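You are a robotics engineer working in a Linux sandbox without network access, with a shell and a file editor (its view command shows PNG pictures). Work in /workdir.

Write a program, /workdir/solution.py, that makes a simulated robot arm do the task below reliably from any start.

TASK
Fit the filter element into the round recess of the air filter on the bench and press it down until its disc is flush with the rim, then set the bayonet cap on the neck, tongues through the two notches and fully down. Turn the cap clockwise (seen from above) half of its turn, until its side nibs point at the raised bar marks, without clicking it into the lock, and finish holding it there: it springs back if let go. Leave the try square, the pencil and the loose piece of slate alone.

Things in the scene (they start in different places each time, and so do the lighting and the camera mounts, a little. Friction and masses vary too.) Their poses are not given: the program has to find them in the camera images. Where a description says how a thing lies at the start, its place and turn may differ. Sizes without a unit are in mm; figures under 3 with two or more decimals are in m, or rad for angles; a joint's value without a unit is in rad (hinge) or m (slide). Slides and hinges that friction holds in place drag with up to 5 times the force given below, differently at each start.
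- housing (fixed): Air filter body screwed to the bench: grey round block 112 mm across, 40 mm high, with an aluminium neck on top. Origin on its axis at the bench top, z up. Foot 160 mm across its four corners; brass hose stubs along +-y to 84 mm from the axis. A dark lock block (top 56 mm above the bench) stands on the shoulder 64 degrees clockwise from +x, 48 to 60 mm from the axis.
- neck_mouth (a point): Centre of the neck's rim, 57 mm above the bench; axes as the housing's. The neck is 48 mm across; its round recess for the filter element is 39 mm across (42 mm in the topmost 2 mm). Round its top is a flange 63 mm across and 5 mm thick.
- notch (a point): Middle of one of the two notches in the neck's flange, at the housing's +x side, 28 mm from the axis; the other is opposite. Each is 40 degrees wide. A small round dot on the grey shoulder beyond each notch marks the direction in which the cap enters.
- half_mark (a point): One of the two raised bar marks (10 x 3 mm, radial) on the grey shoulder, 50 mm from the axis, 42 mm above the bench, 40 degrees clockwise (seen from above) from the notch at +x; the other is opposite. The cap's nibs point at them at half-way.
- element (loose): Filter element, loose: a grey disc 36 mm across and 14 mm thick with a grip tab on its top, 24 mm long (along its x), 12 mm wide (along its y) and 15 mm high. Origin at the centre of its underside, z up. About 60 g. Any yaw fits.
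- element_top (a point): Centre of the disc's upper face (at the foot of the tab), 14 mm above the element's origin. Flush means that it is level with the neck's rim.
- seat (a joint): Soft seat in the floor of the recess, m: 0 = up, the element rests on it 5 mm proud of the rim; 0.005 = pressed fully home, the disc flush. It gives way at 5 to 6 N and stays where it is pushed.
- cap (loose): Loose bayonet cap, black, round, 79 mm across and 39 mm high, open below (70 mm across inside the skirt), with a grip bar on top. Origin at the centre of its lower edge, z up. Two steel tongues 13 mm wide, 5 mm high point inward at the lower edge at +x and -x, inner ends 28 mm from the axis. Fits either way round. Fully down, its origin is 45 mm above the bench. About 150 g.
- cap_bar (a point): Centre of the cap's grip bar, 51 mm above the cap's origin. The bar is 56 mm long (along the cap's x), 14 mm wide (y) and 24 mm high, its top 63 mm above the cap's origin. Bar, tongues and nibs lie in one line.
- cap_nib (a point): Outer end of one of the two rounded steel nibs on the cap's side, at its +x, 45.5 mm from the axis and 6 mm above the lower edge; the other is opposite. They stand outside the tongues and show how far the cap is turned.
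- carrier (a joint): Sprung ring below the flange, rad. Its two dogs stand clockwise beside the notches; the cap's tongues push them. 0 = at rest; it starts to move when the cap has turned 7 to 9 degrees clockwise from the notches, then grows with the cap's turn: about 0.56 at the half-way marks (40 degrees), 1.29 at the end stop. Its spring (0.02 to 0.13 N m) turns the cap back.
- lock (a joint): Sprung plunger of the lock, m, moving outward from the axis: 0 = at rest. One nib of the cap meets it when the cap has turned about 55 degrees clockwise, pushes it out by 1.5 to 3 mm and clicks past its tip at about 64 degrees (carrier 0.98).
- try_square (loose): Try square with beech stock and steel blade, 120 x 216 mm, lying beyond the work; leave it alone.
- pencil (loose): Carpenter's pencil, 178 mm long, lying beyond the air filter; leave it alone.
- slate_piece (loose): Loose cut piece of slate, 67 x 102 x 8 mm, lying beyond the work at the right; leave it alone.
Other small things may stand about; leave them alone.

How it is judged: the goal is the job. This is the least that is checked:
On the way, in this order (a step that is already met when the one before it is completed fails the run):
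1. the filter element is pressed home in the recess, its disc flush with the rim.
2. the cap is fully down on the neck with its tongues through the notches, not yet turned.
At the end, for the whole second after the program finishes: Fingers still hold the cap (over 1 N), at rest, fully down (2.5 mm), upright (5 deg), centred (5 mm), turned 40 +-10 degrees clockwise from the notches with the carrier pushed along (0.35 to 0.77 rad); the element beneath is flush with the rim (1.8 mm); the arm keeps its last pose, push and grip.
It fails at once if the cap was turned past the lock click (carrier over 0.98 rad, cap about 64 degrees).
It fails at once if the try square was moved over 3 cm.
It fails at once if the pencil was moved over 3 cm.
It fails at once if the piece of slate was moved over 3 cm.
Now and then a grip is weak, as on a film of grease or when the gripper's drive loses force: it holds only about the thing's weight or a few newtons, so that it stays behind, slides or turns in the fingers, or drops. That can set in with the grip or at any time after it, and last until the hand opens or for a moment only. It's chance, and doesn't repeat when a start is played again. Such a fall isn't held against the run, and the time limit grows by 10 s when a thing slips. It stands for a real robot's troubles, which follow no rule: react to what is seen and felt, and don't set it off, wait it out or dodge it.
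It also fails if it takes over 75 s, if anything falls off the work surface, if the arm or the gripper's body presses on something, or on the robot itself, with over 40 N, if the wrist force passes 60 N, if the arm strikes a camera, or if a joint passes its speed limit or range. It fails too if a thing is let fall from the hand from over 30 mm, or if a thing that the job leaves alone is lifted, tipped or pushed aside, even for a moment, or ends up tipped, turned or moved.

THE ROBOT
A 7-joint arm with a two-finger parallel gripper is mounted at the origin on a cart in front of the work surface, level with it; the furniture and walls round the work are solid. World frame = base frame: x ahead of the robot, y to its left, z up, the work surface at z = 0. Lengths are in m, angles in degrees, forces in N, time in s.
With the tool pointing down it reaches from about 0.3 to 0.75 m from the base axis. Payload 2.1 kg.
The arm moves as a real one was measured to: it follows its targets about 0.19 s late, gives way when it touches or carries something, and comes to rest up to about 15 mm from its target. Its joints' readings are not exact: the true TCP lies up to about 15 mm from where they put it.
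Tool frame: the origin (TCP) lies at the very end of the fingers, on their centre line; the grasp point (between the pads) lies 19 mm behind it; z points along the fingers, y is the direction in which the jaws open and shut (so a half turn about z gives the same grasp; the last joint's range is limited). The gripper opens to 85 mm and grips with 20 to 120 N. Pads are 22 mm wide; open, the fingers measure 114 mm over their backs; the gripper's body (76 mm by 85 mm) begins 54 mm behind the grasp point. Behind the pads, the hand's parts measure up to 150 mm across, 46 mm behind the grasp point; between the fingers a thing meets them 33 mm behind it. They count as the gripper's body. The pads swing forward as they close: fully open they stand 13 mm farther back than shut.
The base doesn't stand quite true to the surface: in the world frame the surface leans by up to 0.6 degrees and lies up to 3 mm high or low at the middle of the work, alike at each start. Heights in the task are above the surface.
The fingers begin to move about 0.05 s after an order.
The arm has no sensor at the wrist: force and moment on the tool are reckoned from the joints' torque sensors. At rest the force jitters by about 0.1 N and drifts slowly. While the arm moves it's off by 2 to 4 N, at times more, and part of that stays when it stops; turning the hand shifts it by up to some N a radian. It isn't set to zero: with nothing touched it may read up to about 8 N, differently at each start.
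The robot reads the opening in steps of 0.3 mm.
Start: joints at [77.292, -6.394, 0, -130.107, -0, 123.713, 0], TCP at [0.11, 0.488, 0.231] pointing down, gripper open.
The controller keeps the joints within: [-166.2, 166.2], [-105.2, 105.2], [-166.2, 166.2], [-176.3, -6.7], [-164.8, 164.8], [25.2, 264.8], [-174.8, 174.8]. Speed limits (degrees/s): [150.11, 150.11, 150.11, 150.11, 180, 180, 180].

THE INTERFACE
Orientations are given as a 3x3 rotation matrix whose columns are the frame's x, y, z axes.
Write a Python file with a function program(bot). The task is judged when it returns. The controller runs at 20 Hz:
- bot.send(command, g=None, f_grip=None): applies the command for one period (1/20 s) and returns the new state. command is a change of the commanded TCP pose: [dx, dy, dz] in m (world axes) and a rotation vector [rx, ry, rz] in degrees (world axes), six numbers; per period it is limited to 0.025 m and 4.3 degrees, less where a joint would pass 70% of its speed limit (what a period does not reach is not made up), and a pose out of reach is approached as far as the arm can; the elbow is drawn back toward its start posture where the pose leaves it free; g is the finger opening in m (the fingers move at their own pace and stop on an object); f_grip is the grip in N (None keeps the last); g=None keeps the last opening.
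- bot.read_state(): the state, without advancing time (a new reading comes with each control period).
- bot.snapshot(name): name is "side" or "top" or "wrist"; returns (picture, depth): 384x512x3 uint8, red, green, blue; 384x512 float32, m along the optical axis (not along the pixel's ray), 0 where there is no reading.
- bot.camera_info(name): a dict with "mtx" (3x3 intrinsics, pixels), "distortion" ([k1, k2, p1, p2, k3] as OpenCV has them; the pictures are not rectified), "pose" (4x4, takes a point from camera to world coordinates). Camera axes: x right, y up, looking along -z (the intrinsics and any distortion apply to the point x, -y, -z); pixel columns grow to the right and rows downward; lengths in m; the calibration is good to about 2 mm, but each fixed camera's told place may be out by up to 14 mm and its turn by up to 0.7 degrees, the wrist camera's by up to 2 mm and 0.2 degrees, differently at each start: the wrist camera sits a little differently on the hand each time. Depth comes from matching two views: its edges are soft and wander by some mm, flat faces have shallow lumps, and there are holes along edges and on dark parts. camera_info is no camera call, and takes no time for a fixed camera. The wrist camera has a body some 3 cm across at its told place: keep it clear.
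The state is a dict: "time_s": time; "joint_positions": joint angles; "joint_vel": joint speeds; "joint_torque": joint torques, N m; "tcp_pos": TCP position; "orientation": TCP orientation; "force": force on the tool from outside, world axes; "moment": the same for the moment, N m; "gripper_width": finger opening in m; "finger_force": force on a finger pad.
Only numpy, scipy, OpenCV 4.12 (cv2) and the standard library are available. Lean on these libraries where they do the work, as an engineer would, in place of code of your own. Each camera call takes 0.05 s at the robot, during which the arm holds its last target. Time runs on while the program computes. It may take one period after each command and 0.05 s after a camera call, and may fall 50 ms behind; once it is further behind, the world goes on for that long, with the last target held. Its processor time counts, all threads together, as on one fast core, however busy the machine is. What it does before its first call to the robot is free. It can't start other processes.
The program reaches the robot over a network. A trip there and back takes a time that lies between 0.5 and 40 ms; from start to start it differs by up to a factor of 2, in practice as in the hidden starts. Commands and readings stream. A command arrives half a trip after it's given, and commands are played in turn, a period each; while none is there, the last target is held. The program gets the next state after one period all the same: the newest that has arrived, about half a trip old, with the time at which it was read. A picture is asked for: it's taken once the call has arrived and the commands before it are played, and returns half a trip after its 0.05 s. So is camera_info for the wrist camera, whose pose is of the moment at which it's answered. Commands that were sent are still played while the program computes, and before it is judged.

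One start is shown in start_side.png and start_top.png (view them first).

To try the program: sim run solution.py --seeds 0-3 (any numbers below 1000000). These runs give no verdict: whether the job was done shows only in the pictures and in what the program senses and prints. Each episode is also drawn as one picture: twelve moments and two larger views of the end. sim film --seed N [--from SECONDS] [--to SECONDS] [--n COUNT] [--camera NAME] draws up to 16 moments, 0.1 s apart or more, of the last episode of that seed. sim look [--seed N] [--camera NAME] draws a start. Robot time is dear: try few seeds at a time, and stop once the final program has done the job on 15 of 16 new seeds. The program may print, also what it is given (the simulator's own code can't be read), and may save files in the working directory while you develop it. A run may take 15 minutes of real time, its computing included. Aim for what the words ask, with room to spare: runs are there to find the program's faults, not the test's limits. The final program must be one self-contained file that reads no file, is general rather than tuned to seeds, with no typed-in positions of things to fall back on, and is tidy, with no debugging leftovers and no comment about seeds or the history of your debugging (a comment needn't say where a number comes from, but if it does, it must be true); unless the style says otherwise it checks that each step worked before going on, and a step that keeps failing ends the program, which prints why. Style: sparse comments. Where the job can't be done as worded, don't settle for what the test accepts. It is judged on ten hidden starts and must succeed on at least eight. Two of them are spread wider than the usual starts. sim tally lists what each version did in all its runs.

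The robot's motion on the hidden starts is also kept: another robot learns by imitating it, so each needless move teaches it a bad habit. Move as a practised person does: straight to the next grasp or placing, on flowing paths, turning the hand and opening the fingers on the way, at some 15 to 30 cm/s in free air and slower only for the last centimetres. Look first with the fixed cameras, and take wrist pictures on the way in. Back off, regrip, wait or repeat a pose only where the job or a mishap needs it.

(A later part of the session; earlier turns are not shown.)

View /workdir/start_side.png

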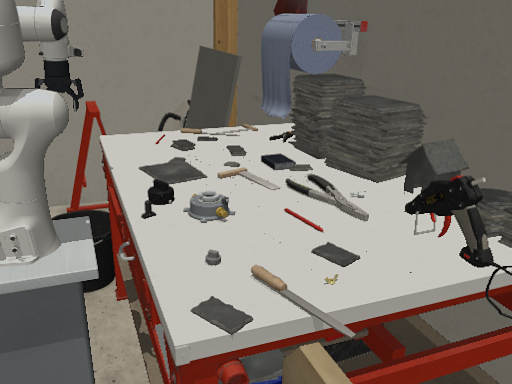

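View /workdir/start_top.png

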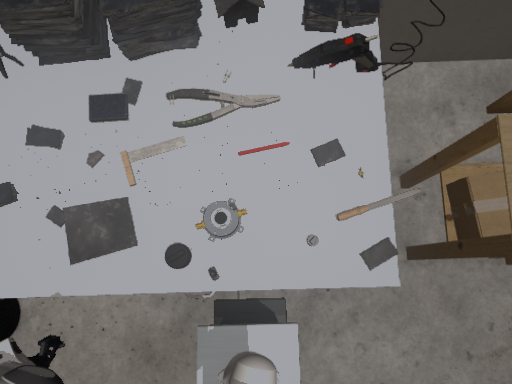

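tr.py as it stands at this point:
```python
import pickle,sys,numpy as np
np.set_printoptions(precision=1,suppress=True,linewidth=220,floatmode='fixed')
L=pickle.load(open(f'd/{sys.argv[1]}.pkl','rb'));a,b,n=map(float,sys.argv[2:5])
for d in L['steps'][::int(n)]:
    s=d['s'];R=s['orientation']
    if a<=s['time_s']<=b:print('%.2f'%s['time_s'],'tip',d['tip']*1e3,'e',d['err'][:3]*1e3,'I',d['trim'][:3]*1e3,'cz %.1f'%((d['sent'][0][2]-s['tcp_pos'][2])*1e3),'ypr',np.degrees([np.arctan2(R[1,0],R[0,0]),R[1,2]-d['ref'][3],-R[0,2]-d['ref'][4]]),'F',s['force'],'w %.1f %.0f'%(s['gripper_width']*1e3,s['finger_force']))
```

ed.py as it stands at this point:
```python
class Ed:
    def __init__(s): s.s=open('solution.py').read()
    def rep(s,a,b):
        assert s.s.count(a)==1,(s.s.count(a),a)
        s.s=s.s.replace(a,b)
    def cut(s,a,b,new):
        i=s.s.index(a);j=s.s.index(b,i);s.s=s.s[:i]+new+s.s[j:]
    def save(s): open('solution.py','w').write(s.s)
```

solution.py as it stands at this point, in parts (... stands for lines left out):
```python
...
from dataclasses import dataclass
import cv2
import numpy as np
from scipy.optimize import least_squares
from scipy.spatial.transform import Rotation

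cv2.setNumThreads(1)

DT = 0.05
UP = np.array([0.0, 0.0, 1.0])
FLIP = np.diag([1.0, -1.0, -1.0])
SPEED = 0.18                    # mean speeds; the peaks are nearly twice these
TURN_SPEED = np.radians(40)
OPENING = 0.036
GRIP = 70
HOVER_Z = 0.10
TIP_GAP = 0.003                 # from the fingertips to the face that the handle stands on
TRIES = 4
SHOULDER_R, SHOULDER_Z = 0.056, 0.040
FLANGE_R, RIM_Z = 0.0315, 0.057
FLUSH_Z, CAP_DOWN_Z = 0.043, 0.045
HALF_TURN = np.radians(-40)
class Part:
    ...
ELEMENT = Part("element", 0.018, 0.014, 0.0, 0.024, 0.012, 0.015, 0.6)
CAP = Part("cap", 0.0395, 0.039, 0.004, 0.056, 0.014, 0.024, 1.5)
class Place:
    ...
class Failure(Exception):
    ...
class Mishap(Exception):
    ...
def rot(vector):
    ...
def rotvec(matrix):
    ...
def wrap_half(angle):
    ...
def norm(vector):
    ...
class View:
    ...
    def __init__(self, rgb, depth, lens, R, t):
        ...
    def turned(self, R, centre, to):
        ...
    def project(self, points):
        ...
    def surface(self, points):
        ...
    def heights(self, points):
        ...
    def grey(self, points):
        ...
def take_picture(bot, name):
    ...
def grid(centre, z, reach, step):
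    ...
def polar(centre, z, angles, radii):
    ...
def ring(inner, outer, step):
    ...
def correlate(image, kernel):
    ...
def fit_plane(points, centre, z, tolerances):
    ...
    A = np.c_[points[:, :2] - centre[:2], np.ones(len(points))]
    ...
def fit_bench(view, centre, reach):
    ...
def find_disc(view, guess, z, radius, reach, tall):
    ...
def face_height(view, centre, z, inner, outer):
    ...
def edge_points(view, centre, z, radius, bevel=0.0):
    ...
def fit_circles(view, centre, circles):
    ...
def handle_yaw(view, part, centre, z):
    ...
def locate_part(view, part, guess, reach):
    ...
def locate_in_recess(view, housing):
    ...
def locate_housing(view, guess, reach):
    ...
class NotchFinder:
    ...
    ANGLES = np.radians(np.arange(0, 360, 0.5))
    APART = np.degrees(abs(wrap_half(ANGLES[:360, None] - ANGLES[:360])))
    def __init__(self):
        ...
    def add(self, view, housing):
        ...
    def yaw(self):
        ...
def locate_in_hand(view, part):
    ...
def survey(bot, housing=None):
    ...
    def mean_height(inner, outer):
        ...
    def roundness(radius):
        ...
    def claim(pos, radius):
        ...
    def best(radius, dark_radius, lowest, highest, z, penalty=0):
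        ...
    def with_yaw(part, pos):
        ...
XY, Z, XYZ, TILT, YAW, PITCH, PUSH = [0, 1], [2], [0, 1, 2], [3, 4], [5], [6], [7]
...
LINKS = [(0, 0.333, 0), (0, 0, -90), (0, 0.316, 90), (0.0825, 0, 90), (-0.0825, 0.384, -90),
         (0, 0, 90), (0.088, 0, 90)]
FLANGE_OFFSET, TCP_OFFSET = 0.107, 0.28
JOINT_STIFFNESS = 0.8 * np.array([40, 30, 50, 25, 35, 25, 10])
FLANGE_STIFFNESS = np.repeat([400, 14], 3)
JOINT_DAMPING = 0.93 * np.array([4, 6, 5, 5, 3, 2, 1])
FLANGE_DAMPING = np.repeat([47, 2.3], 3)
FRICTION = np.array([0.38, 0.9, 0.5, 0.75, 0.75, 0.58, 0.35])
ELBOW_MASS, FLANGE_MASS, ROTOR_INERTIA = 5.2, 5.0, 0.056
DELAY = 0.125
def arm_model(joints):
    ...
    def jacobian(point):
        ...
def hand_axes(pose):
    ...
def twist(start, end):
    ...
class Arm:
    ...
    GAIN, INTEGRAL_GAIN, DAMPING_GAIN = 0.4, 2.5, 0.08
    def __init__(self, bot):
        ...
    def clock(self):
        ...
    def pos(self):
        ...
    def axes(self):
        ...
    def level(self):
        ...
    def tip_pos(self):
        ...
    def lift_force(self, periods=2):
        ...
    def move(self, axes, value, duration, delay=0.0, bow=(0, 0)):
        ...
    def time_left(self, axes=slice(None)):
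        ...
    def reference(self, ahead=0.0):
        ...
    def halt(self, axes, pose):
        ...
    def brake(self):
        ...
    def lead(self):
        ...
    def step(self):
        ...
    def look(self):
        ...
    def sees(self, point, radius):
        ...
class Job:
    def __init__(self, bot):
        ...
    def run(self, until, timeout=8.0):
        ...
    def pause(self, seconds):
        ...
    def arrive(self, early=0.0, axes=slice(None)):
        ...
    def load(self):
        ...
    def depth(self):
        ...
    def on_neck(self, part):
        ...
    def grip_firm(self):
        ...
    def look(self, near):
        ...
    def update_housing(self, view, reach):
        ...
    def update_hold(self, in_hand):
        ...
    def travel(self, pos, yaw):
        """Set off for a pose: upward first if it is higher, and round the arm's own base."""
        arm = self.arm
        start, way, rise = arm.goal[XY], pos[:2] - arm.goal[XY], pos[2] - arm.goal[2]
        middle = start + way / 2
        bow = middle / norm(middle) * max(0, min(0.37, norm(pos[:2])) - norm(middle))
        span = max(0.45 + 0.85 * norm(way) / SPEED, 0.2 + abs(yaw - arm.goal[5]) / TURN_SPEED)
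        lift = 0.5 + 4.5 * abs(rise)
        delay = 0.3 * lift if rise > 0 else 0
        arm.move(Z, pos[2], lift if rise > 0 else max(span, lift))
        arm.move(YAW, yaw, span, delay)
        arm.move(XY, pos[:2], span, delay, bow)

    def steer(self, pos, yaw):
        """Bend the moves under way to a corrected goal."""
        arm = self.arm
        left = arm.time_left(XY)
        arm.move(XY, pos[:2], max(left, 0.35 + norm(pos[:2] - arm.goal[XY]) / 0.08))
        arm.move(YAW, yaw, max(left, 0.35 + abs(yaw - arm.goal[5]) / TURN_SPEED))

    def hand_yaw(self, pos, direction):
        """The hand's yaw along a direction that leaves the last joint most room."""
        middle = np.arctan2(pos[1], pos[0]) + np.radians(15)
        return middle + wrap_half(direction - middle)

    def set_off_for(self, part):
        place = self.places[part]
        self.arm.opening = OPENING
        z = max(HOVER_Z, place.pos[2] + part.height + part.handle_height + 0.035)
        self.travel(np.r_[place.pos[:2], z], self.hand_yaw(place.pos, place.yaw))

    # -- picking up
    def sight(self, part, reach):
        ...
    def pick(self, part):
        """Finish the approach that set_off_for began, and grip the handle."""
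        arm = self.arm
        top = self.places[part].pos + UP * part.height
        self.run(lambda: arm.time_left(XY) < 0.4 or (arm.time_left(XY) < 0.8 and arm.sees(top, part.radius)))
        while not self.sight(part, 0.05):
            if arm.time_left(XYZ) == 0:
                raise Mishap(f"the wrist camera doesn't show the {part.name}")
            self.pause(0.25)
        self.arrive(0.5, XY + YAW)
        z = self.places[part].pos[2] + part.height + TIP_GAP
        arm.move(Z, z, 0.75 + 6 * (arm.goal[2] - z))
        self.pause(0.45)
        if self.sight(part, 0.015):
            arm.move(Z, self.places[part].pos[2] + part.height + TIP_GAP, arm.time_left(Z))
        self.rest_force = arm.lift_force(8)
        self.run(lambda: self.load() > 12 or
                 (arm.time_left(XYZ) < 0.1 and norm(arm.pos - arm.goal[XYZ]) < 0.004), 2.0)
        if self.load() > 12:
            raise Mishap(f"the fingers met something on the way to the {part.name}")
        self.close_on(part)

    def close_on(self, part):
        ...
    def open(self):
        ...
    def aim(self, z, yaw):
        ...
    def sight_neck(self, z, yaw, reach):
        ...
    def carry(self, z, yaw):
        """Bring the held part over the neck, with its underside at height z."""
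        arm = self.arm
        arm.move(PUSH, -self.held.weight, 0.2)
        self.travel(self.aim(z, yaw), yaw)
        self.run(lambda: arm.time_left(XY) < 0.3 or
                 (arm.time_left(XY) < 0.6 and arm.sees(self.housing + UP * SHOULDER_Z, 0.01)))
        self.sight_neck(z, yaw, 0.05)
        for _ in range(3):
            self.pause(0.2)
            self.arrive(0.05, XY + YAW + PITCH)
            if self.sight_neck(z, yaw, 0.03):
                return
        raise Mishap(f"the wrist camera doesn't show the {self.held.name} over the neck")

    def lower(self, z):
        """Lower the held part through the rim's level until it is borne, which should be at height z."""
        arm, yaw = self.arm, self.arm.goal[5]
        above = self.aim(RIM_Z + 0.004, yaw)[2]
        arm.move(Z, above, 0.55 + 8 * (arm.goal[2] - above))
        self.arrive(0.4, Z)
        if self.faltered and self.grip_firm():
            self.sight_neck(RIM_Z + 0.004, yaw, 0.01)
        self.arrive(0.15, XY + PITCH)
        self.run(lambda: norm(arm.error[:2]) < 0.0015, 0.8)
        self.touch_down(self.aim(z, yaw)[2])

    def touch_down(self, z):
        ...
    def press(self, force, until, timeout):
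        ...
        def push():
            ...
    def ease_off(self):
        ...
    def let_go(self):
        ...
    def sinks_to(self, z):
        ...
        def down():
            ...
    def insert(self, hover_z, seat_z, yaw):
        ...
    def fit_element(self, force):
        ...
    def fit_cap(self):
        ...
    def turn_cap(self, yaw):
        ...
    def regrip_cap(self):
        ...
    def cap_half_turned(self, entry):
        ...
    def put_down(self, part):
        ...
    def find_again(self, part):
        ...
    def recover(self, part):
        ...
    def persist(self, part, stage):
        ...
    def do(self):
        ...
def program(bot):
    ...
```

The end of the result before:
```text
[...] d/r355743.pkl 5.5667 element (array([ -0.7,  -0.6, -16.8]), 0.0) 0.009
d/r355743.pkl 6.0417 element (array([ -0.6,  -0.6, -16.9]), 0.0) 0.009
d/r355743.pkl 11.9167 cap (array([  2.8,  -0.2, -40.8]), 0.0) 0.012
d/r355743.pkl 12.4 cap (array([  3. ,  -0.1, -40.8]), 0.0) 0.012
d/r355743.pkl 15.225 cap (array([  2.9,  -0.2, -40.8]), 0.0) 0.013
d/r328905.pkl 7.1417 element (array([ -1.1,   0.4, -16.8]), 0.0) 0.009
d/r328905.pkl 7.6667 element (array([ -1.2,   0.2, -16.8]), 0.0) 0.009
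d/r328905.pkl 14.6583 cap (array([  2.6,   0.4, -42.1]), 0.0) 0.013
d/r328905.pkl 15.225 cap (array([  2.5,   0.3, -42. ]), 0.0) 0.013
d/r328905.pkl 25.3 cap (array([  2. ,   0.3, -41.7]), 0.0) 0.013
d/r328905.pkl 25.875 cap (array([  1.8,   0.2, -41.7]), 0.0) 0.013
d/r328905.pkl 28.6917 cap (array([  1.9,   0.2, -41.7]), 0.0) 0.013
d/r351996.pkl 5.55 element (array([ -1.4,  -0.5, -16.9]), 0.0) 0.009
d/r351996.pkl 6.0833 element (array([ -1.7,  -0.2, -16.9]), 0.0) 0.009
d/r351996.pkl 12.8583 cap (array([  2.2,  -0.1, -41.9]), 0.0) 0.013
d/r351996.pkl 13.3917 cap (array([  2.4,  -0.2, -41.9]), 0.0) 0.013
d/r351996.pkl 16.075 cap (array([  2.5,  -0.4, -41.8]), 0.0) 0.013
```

```bash
cd /workdir; bash go.sh 7-12 > out.txt; grep -v -e notch -e '> ' -e in_hand -e 'locate_housing \[' out.txt
```

```text
seed 7: ran (18.39 s, 0.22 s of it while the program computed)
  peaks (forces smoothed over 0.04 s; joint_speed as a share of its limit): {'wrist_N': 27.29, 'joint_speed': 0.35}
  printed:
    Element pressed home, +0.1 mm from the rim.
    Holding the cap at 40.1 degrees, +0.1 mm from fully down.
    r347470
    grip ends [4.97, 8.62]
    0.00 survey [594.7 -32.1   0. ] [412.8 161.1   0. ] yaw 37.1 [ 404.7 -173.8    0. ] yaw 88.0
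    2.09 locate_part [419.  166.1   3.5] yaw 36.0
    2.82 locate_part [418.8 164.4   3.8] yaw 40.5
    7.42 < sinks_to True
    9.30 locate_in_recess [596.9 -37.2  50.2] yaw -27.0
    10.53 locate_part [ 406.3 -178.4    6.7] yaw 87.0
    11.05 locate_part [ 405.9 -178.5    6.7] yaw 87.0
    15.57 < sinks_to True
    15.57 < sinks_to True
    16.99 < cap_half_turned True
seed 8: ran (19.11 s, 0.1 s of it while the program computed)
  peaks (forces smoothed over 0.04 s; joint_speed as a share of its limit): {'wrist_N': 23.97, 'joint_speed': 0.41}
  printed:
    Element pressed home, +0.1 mm from the rim.
    Holding the cap at 40.2 degrees, -0.1 mm from fully down.
    r327600
    grip ends [10.22]
    0.00 survey [481.4  31.4   0. ] [ 360.2 -296.6    0. ] yaw -0.1 [612.8 123.9   0. ] yaw -42.7
    3.83 locate_part [ 369.1 -299.9    7.3] yaw 1.5
    4.61 locate_part [ 368.9 -299.9    8.2] yaw 4.5
    9.12 < sinks_to True
    10.90 locate_in_recess [490.4  36.6  49. ] yaw -21.0
    11.47 locate_part [623.  129.8   6.4] yaw -39.0
    12.01 locate_part [623.8 130.1   5.3] yaw -40.5
    16.37 < sinks_to True
    16.37 < sinks_to True
    17.80 < cap_half_turned True
seed 9: ran (19.62 s, 0.2 s of it while the program computed)
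  peaks (forces smoothed over 0.04 s; joint_speed as a share of its limit): {'wrist_N': 24.14, 'joint_speed': 0.34}
  printed:
    Element pressed home, +0.2 mm from the rim.
    Holding the cap at 40.1 degrees, +0.0 mm from fully down.
    r331570
    grip ends [10.18]
    0.00 survey [613.7  50.9   0. ] [ 448.2 -175.9    0. ] yaw 37.2 [439.2 220.7   0. ] yaw -5.8
    3.48 locate_part [ 444.6 -187.1    7.3] yaw 37.5
    4.21 locate_part [ 443.5 -188.3    7.9] yaw 39.0
    9.12 < sinks_to True
    10.85 locate_in_recess [605.6  44.7  50.3] yaw 15.0
    11.62 locate_part [432.2 217.1   5.4] yaw -6.0
    12.15 locate_part [432.7 219.2   4.4] yaw -7.5
    16.81 < sinks_to True
    16.81 < sinks_to True
    18.23 < cap_half_turned True
seed 10: ran (15.97 s, 0.17 s of it while the program computed)
  peaks (forces smoothed over 0.04 s; joint_speed as a share of its limit): {'wrist_N': 26.29, 'joint_speed': 0.35}
  printed:
    Element pressed home, +0.1 mm from the rim.
    Holding the cap at 39.8 degrees, +0.2 mm from fully down.
    r342119
    grip ends [7.7]
    0.00 survey [516.  -51.7   0. ] [433.  143.4   0. ] yaw 18.7 [ 397.1 -216.     0. ] yaw 2.4
    2.15 locate_part [445.7 139.1   1.7] yaw 28.5
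    2.92 locate_part [444.8 137.1   2.6] yaw 27.0
    6.60 < sinks_to True
    8.32 locate_in_recess [525.7 -62.   48.1] yaw 13.5
    8.88 locate_part [ 407.8 -229.6    5.4] yaw 3.0
    9.45 locate_part [ 406.2 -230.1    5.8] yaw 4.5
    13.23 < sinks_to True
    13.23 < sinks_to True
    14.60 < cap_half_turned True
seed 11: ran (19.09 s, 0.17 s of it while the program computed)
  peaks (forces smoothed over 0.04 s; joint_speed as a share of its limit): {'wrist_N': 25.16, 'joint_speed': 0.34}
  printed:
    Element pressed home, +0.1 mm from the rim.
    Holding the cap at 40.2 degrees, +0.3 mm from fully down.
    r325478
    grip ends [9.66]
    0.00 survey [476.3  -0.6   0. ] [ 518.7 -238.8    0. ] yaw 9.7 [436.6 280.2   0. ] yaw -31.2
    3.88 locate_part [ 544.  -244.     6.2] yaw -1.5
    4.66 locate_part [ 542.7 -246.1    6.5] yaw 0.0
    8.46 < sinks_to True
    10.33 locate_in_recess [503.7  -2.7  47.7] yaw -15.0
    11.21 locate_part [464.9 283.2   3.1] yaw -33.0
    11.84 locate_part [465.5 284.7   1.4] yaw -34.5
    16.29 < sinks_to True
    16.29 < sinks_to True
    17.73 < cap_half_turned True
seed 12: ran (17.01 s, 0.12 s of it while the program computed)
  peaks (forces smoothed over 0.04 s; joint_speed as a share of its limit): {'wrist_N': 28.56, 'joint_speed': 0.36}
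  printed:
    Element pressed home, +0.2 mm from the rim.
    Holding the cap at 39.8 degrees, +0.3 mm from fully down.
    r329277
    grip ends [8.43]
    0.00 survey [457.3 -29.8   0. ] [563.8 244.    0. ] yaw -84.7 [ 595.6 -166.4    0. ] yaw -30.9
    2.37 locate_part [570.7 239.2   5.3] yaw -79.5
    3.14 locate_part [570.4 237.5   5.8] yaw -82.5
    7.23 < sinks_to True
    9.05 locate_in_recess [464.1 -41.9  50.1] yaw 30.0
    10.22 locate_part [ 602.4 -182.7    9.1] yaw -30.0
    10.74 locate_part [ 602.4 -183.6    9.4] yaw -30.0
    14.33 < sinks_to True
    14.33 < sinks_to True
    15.70 < cap_half_turned True
seed 7 drawn, picture: /workdir/pics/film_24_7.png
seed 8 drawn, picture: /workdir/pics/film_24_8.png
seed 9 drawn, picture: /workdir/pics/film_24_9.png
seed 10 drawn, picture: /workdir/pics/film_24_10.png
seed 11 drawn, picture: /workdir/pics/film_24_11.png
seed 12 drawn, picture: /workdir/pics/film_24_12.png
6 run
```

```bash
cd /workdir; cat > ends.py <<'E'
import cv2,sys,numpy as np
ims=[]
for f in sys.argv[1:]:
    im=cv2.imread(f)[675+60:1125-70,140:460].copy();cv2.putText(im,f.split('_')[-1][:-4],(5,20),0,.7,(0,0,255),2);ims.append(im)
ims+=[ims[0]*0]*(-len(ims)%4)
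cv2.imwrite('v.png',np.vstack([np.hstack(ims[i:i+4]) for i in range(0,len(ims),4)]))
E
cat > path.py <<'E'
import cv2,sys,numpy as np,pickle
rows=[]
for f in sys.argv[1:]:
    S=pickle.load(open(f'd/{f}.pkl','rb'))['steps'];T=np.array([d['s']['time_s'] for d in S]);P=np.array([d['s']['tcp_pos'] for d in S]);Y=np.unwrap([np.arctan2(d['s']['orientation'][1,0],d['s']['orientation'][0,0]) for d in S])
    im=np.full((260,1700,3),255,'u1');pl=lambda x,y,c:cv2.polylines(im,[np.c_[x,y].astype('i4')],0,c,1,cv2.LINE_AA)
    pl(230-P[:,1]*400,280-P[:,0]*400,(0,0,0));pl(780-P[:,1]*800,250-P[:,2]*800,(0,0,0))
    v=np.linalg.norm(np.gradient(P,T,axis=0),axis=1);k=640/max(20,T[-1])
    for y in(0,.1,.2,.3):pl([1050,1700],[250-y*600]*2,(210,210,210))
    pl(1050+T*k,250-v*600,(200,0,0));pl(1050+T*k,120-np.degrees(Y),(0,0,220));pl(1050+T*k,250-np.array([d['s']['force'][2] for d in S])*4,(0,150,0));cv2.putText(im,f,(5,20),0,.6,0);rows.append(im)
    Q=np.array([d['s']['joint_positions'] for d in S]);print(f,Q.min(0).round(),Q.max(0).round(),v.max().round(2))
cv2.imwrite('v2.png',np.vstack(rows))
E
python3 ends.py pics/film_24_*.png; python3 path.py r347470 r327600 r331570 r325478 r329277; python3 tr.py r347470 4.8 5.3 1; grep in_hand out.txt | head -4
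```

View /workdir/v.png

View /workdir/v2.png

```text
r347470 [ -14.  -15.  -22. -153.   -5.  124.  -22.] [  77.   23.    4. -117.    8.  160.   72.] 0.33
r327600 [ -19.  -25.  -39. -159.  -15.  124.  -50.] [  77.   31.    7. -108.   10.  158.   55.] 0.36
r331570 [  -3.  -25.  -37. -159.  -14.  124.  -68.] [  77.   24.    5. -114.   10.  157.   38.] 0.35
r325478 [ -10.  -27.  -34. -158.  -13.  124.  -42.] [  77.   29.    9. -118.   13.  150.   71.] 0.39
r329277 [  -9.   -8.  -19. -145.   -3.  124.  -82.] [  77.   31.   -0. -111.    7.  152.   55.] 0.35
4.82 tip [463.4 115.0  82.8] e [ 1.5  1.5 -2.8] I [-3.5 -1.9 -0.6] cz -6.9 ypr [23.5  0.0 -0.3] F [ 0.7 -2.8  0.8] w 9.8 71
4.87 tip [471.6 106.9  82.3] e [ 1.6  0.9 -2.3] I [-3.3 -1.8 -0.9] cz -6.3 ypr [20.5  0.0 -0.3] F [-0.3 -3.6 -0.5] w 9.8 71
4.92 tip [480.4  98.0  81.9] e [ 1.5  0.4 -1.8] I [-3.1 -1.7 -1.1] cz -5.9 ypr [17.4 -0.0 -0.3] F [ 0.9 -3.9 -0.2] w 9.8 71
4.97 tip [489.5  88.5  81.6] e [ 1.2  0.4 -1.4] I [-2.9 -1.7 -1.3] cz -5.8 ypr [14.2 -0.0 -0.3] F [-0.8 -4.0  0.2] w 11.3 24
5.02 tip [498.9  78.4  81.5] e [ 0.9  0.6 -1.1] I [-2.8 -1.6 -1.4] cz -5.9 ypr [10.9 -0.1 -0.3] F [-0.1 -3.8  0.1] w 11.8 6
5.07 tip [508.3  68.3  81.5] e [ 0.6  1.1 -1.0] I [-2.7 -1.5 -1.5] cz -6.2 ypr [ 7.5 -0.1 -0.2] F [-1.1 -3.5  0.1] w 10.6 35
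5.12 tip [517.5  58.2  81.5] e [ 0.4  1.7 -1.0] I [-2.7 -1.2 -1.7] cz -6.5 ypr [ 4.2 -0.1 -0.2] F [-0.0 -3.9  0.8] w 9.6 73
5.17 tip [526.6  48.4  81.6] e [ 0.3  2.1 -1.0] I [-2.6 -1.0 -1.8] cz -6.5 ypr [ 0.9 -0.2 -0.2] F [-0.3 -4.9 -1.5] w 9.6 73
5.22 tip [535.5  39.1  81.5] e [ 0.3  2.3 -1.0] I [-2.6 -0.7 -1.9] cz -6.4 ypr [-2.4 -0.2 -0.2] F [-0.5 -5.9 -0.9] w 9.6 73
5.27 tip [544.0  30.4  81.4] e [ 0.3  2.2 -1.0] I [-2.6 -0.4 -2.0] cz -6.1 ypr [-5.5 -0.2 -0.2] F [-0.3 -4.5  0.1] w 9.6 73
    5.64 locate_in_hand [ -0.8  -1.1 -19.6] 0.0000
    6.17 locate_in_hand [ -0.7  -1.  -19.6] 0.0000
    13.68 locate_in_hand [  1.3  -0.9 -40.7] 0.0000
    14.22 locate_in_hand [  1.2  -0.8 -40.7] 0.0000
```

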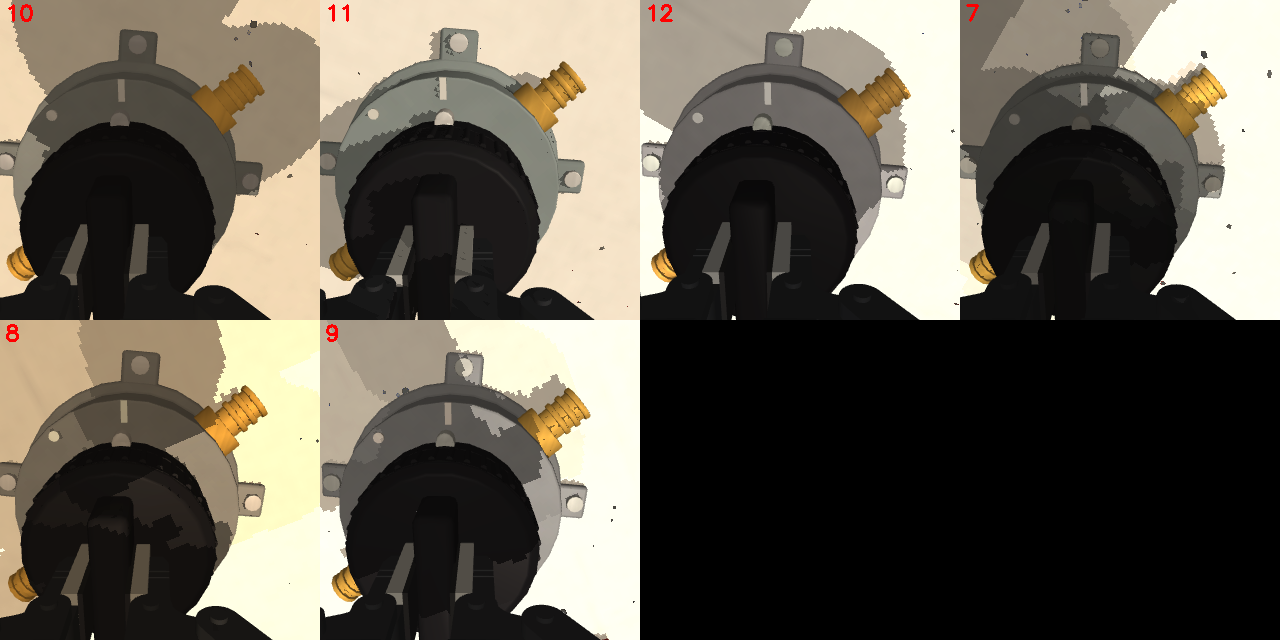

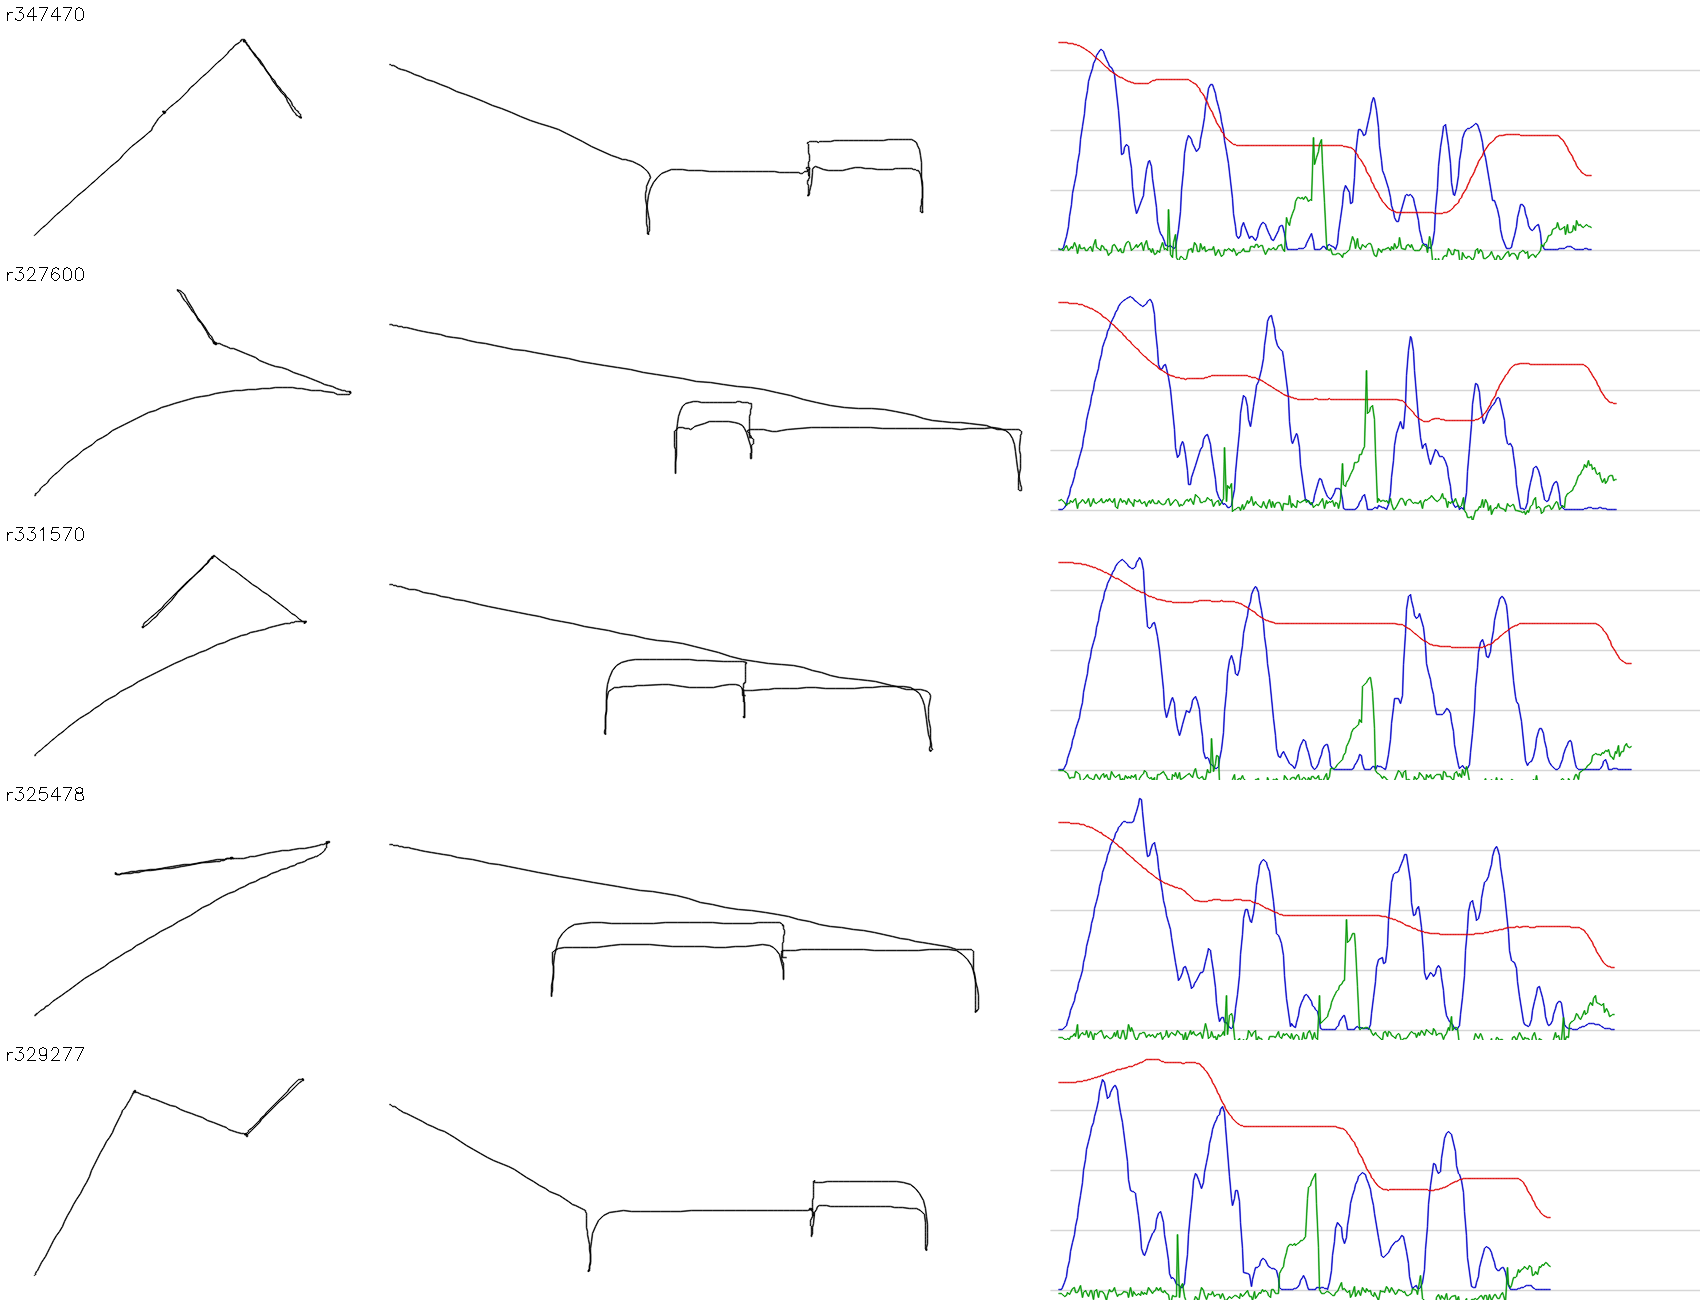

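```bash
cd /workdir; python3 - <<'E'
from ed import Ed
e=Ed();rep=e.rep
rep("SPEED = 0.18 ","SPEED = 0.18 ")
rep("0.45 + 0.85 * norm(way) / SPEED","0.3 + norm(way) / SPEED")
e.cut("    def hand_yaw(","    def set_off_for",'''    def hand_yaw(self, pos, direction):
        """The hand's yaw along a direction: little turning now and later, and room in the last joint."""
        bearing = np.arctan2(pos[1], pos[0])
        middle = np.clip(self.arm.goal[5] / 2, bearing - np.radians(20), bearing + np.radians(40))
        return middle + wrap_half(direction - middle)

''')
rep("self.arrive(0.05, XY + YAW + PITCH)","self.arrive(0.15, XY + YAW + PITCH)")
rep("""        arm.move(Z, above, 0.55 + 8 * (arm.goal[2] - above))
        self.arrive(0.4, Z)""","""        arm.move(Z, above, 0.65 + 8 * (arm.goal[2] - above))
        self.arrive(0.55, Z)""")
rep("""        self.arrive(0.15, XY + PITCH)
        self.run(lambda: norm(arm.error[:2]) < 0.0015, 0.8)""","""        self.arrive(0.15, XY + PITCH)
        self.run(lambda: norm(arm.error[:2]) < 0.002, 0.8)""")
rep("""        self.arrive(0.5, XY + YAW)""","""        self.arrive(0.6, XY + YAW)""")
rep("""        self.pause(0.45)
        if self.sight""","""        self.pause(0.5)
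        if self.sight""")
e.save()
d=open('dbg_tail.py').read()
d+='''
_J=[None];_ji=Job.__init__
class _Bot:
    def __init__(s,b): s.b=b;s.inj=list(_INJ);s.t0=None;s.on=None
    def __getattr__(s,n): return getattr(s.b,n)
    def send(s,c,g=None,f_grip=None):
        j=_J[0];t=_now()
        if s.inj and j:
            part,ev,dl,mode=s.inj[0]
            if s.t0 is None and j.held and j.held.name==part and _L['ev'] and any(l.endswith('> '+ev) for l in _L['ev'][-3:]): s.t0=t
            if s.t0 is not None and t>=s.t0+dl:
                if s.on is None: s.on=t;print('INJECT',s.inj[0],round(t,2))
                if mode=='weak':
                    f_grip=20
                    if g>0: s.inj.pop(0);s.t0=s.on=None
                elif t<s.on+mode: g=max(g,.018)
                else: s.inj.pop(0);s.t0=s.on=None
        return s.b.send(c,g=g,f_grip=f_grip)
def _init(s,b): _ji(s,_Bot(b) if _INJ else b);_J[0]=s
Job.__init__=_init
'''
open('dbg_tail.py','w').write(d)
E
cat > go.sh <<'E'
(cat solution.py; echo "_VERB=${2:-1}; _INJ=${3:-[]}"; cat dbg_tail.py) > dev.py; sim run dev.py --seeds $1
E
f(){ grep -v -e notch\ all -e 'locate_housing \[' -e survey; }
bash go.sh 13 1 "[('element','carry',0.0,0.4),('cap','carry',0.8,0.3)]" | f; bash go.sh 14 1 "[('element','carry',0.9,0.3),('cap','turn_cap',0.4,'weak')]" | f
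```

```text
seed 13: ran (24.79 s, 0.15 s of it while the program computed)
  peaks (forces smoothed over 0.04 s; joint_speed as a share of its limit): {'wrist_N': 40.75, 'joint_speed': 0.49}
  printed:
    INJECT ('element', 'carry', 0.0, 0.4) 3.96
    Mishap: the element slipped out of the fingers.
    Element pressed home, +0.1 mm from the rim.
    INJECT ('cap', 'carry', 0.8, 0.3) 15.66
    Mishap: the cap slipped out of the fingers.
    Holding the cap at 40.0 degrees, +0.1 mm from fully down.
    r352556
    grip ends [4.06, 12.46, 15.76]
    0.00 > set_off_for
    0.00 > fit_element
    0.00 > pick
    2.42 locate_part [466.6 181.2   4.5] yaw -76.5
    3.11 locate_part [466.5 180.3   4.3] yaw -78.0
    3.66 > close_on
    3.96 > insert
    3.96 > carry
    4.56 ! carry the element slipped out of the fingers
    4.56 ! insert the element slipped out of the fingers
    4.56 ! fit_element the element slipped out of the fingers
    4.56 > recover
    4.56 > let_go
    5.11 > find_again
    6.13 locate_part [469.6 180.1   5.6] yaw -84.0
    6.13 > set_off_for
    6.13 > fit_element
    6.13 > pick
    6.22 locate_part [469.3 180.    5.9] yaw -81.0
    6.79 locate_part [469.7 179.9   5.5] yaw -79.5
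    7.34 > close_on
    7.64 > insert
    7.64 > carry
    9.12 locate_in_hand [  0.4   1.1 -17.9] 0.0000
    9.56 locate_in_hand [  0.    0.7 -18. ] 0.0000
    9.56 > lower
    9.86 > touch_down
    10.66 > sinks_to
    10.71 < sinks_to True
    12.11 > let_go
    12.61 > set_off_for
    13.14 locate_in_recess [568.8 -57.7  52. ] yaw 67.5
    13.14 > fit_cap
    13.14 > pick
    13.62 locate_part [ 575.6 -226.9    9. ] yaw 36.0
    14.21 locate_part [ 575.6 -225.7    9. ] yaw 39.0
    14.61 > close_on
    14.86 > insert
    14.86 > carry
    16.14 locate_in_hand None
    16.19 ! carry the cap slipped out of the fingers
    16.19 ! insert the cap slipped out of the fingers
    16.19 ! fit_cap the cap slipped out of the fingers
    16.19 > recover
    16.19 > let_go
    16.74 > find_again
    17.57 locate_part [ 618.6 -147.9   12.8] yaw -40.5
    17.57 > set_off_for
    17.57 > fit_cap
    17.57 > pick
    18.16 locate_part [ 619.  -150.1   11.9] yaw -43.5
    18.74 locate_part [ 618.5 -150.4   12.5] yaw -43.5
    19.19 > close_on
    19.44 > insert
    19.44 > carry
    20.18 locate_in_hand [ -1.3   0.8 -39.7] 0.0874
    20.65 locate_in_hand [ -1.2   0.9 -39.6] 0.0863
    20.65 > lower
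    21.05 > touch_down
    21.90 > sinks_to
    22.00 < sinks_to True
    22.00 > sinks_to
    22.00 < sinks_to True
    22.00 > turn_cap
    23.35 > cap_half_turned
    23.43 locate_in_hand [ -1.4   0.7 -39.6] 0.0877
    23.43 < cap_half_turned True
seed 13 drawn, picture: /workdir/pics/film_25_13.png
1 run
seed 14: ran (23.73 s, 0.12 s of it while the program computed)
  peaks (forces smoothed over 0.04 s; joint_speed as a share of its limit): {'wrist_N': 39.73, 'joint_speed': 0.33}
  printed:
    INJECT ('element', 'carry', 0.9, 0.3) 6.83
    Mishap: the element slipped out of the fingers.
    Element pressed home, +0.1 mm from the rim.
    INJECT ('cap', 'turn_cap', 0.4, 'weak') 21.41
    Holding the cap at 39.9 degrees, +0.2 mm from fully down.
    r327494
    grip ends [6.93, 12.52, 15.68]
    0.00 > set_off_for
    0.00 > fit_element
    0.00 > pick
    4.37 locate_part [ 512.4 -258.4    7.2] yaw -21.0
    5.08 locate_part [ 511.3 -259.2    8.2] yaw -18.0
    5.63 > close_on
    5.88 > insert
    5.88 > carry
    7.33 ! carry the element slipped out of the fingers
    7.33 ! insert the element slipped out of the fingers
    7.33 ! fit_element the element slipped out of the fingers
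    7.33 > recover
    7.33 > let_go
    7.88 > find_again
    8.95 locate_part [ 516.9 -181.7    6.8] yaw -16.5
    8.95 > set_off_for
    8.95 > fit_element
    8.95 > pick
    9.12 locate_part [ 517.  -181.6    6.6] yaw -18.0
    9.78 locate_part [ 515.7 -182.1    7.5] yaw -12.0
    10.33 > close_on
    10.58 > insert
    10.58 > carry
    11.80 locate_in_hand [ -4.2   0.2 -18.3] 0.0000
    12.27 locate_in_hand [ -4.4  -0.1 -18.2] 0.0000
    12.27 > lower
    12.52 > touch_down
    13.17 > sinks_to
    13.83 locate_in_hand [ -3.   -0.2 -22. ] 0.0000
    13.83 < sinks_to True
    15.33 > let_go
    15.78 > set_off_for
    16.25 locate_in_recess [547.9  37.5  48.9] yaw 3.0
    16.25 > fit_cap
    16.25 > pick
    16.81 locate_part [450.6 207.    4.6] yaw 19.5
    17.38 locate_part [449.6 211.1   3.6] yaw 16.5
    17.82 > close_on
    18.07 > insert
    18.07 > carry
    19.24 locate_in_hand [ -0.1   0.2 -41.3] 0.0000
    19.71 locate_in_hand [ -0.2   0.2 -41.2] 0.0000
    19.71 > lower
    20.06 > touch_down
    20.91 > sinks_to
    21.01 < sinks_to True
    21.01 > sinks_to
    21.01 < sinks_to True
    21.01 > turn_cap
    22.36 > cap_half_turned
    22.43 locate_in_hand [ -0.3   0.2 -41.2] 0.0000
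    22.43 < cap_half_turned True
seed 14 drawn, picture: /workdir/pics/film_26_14.png
1 run
```

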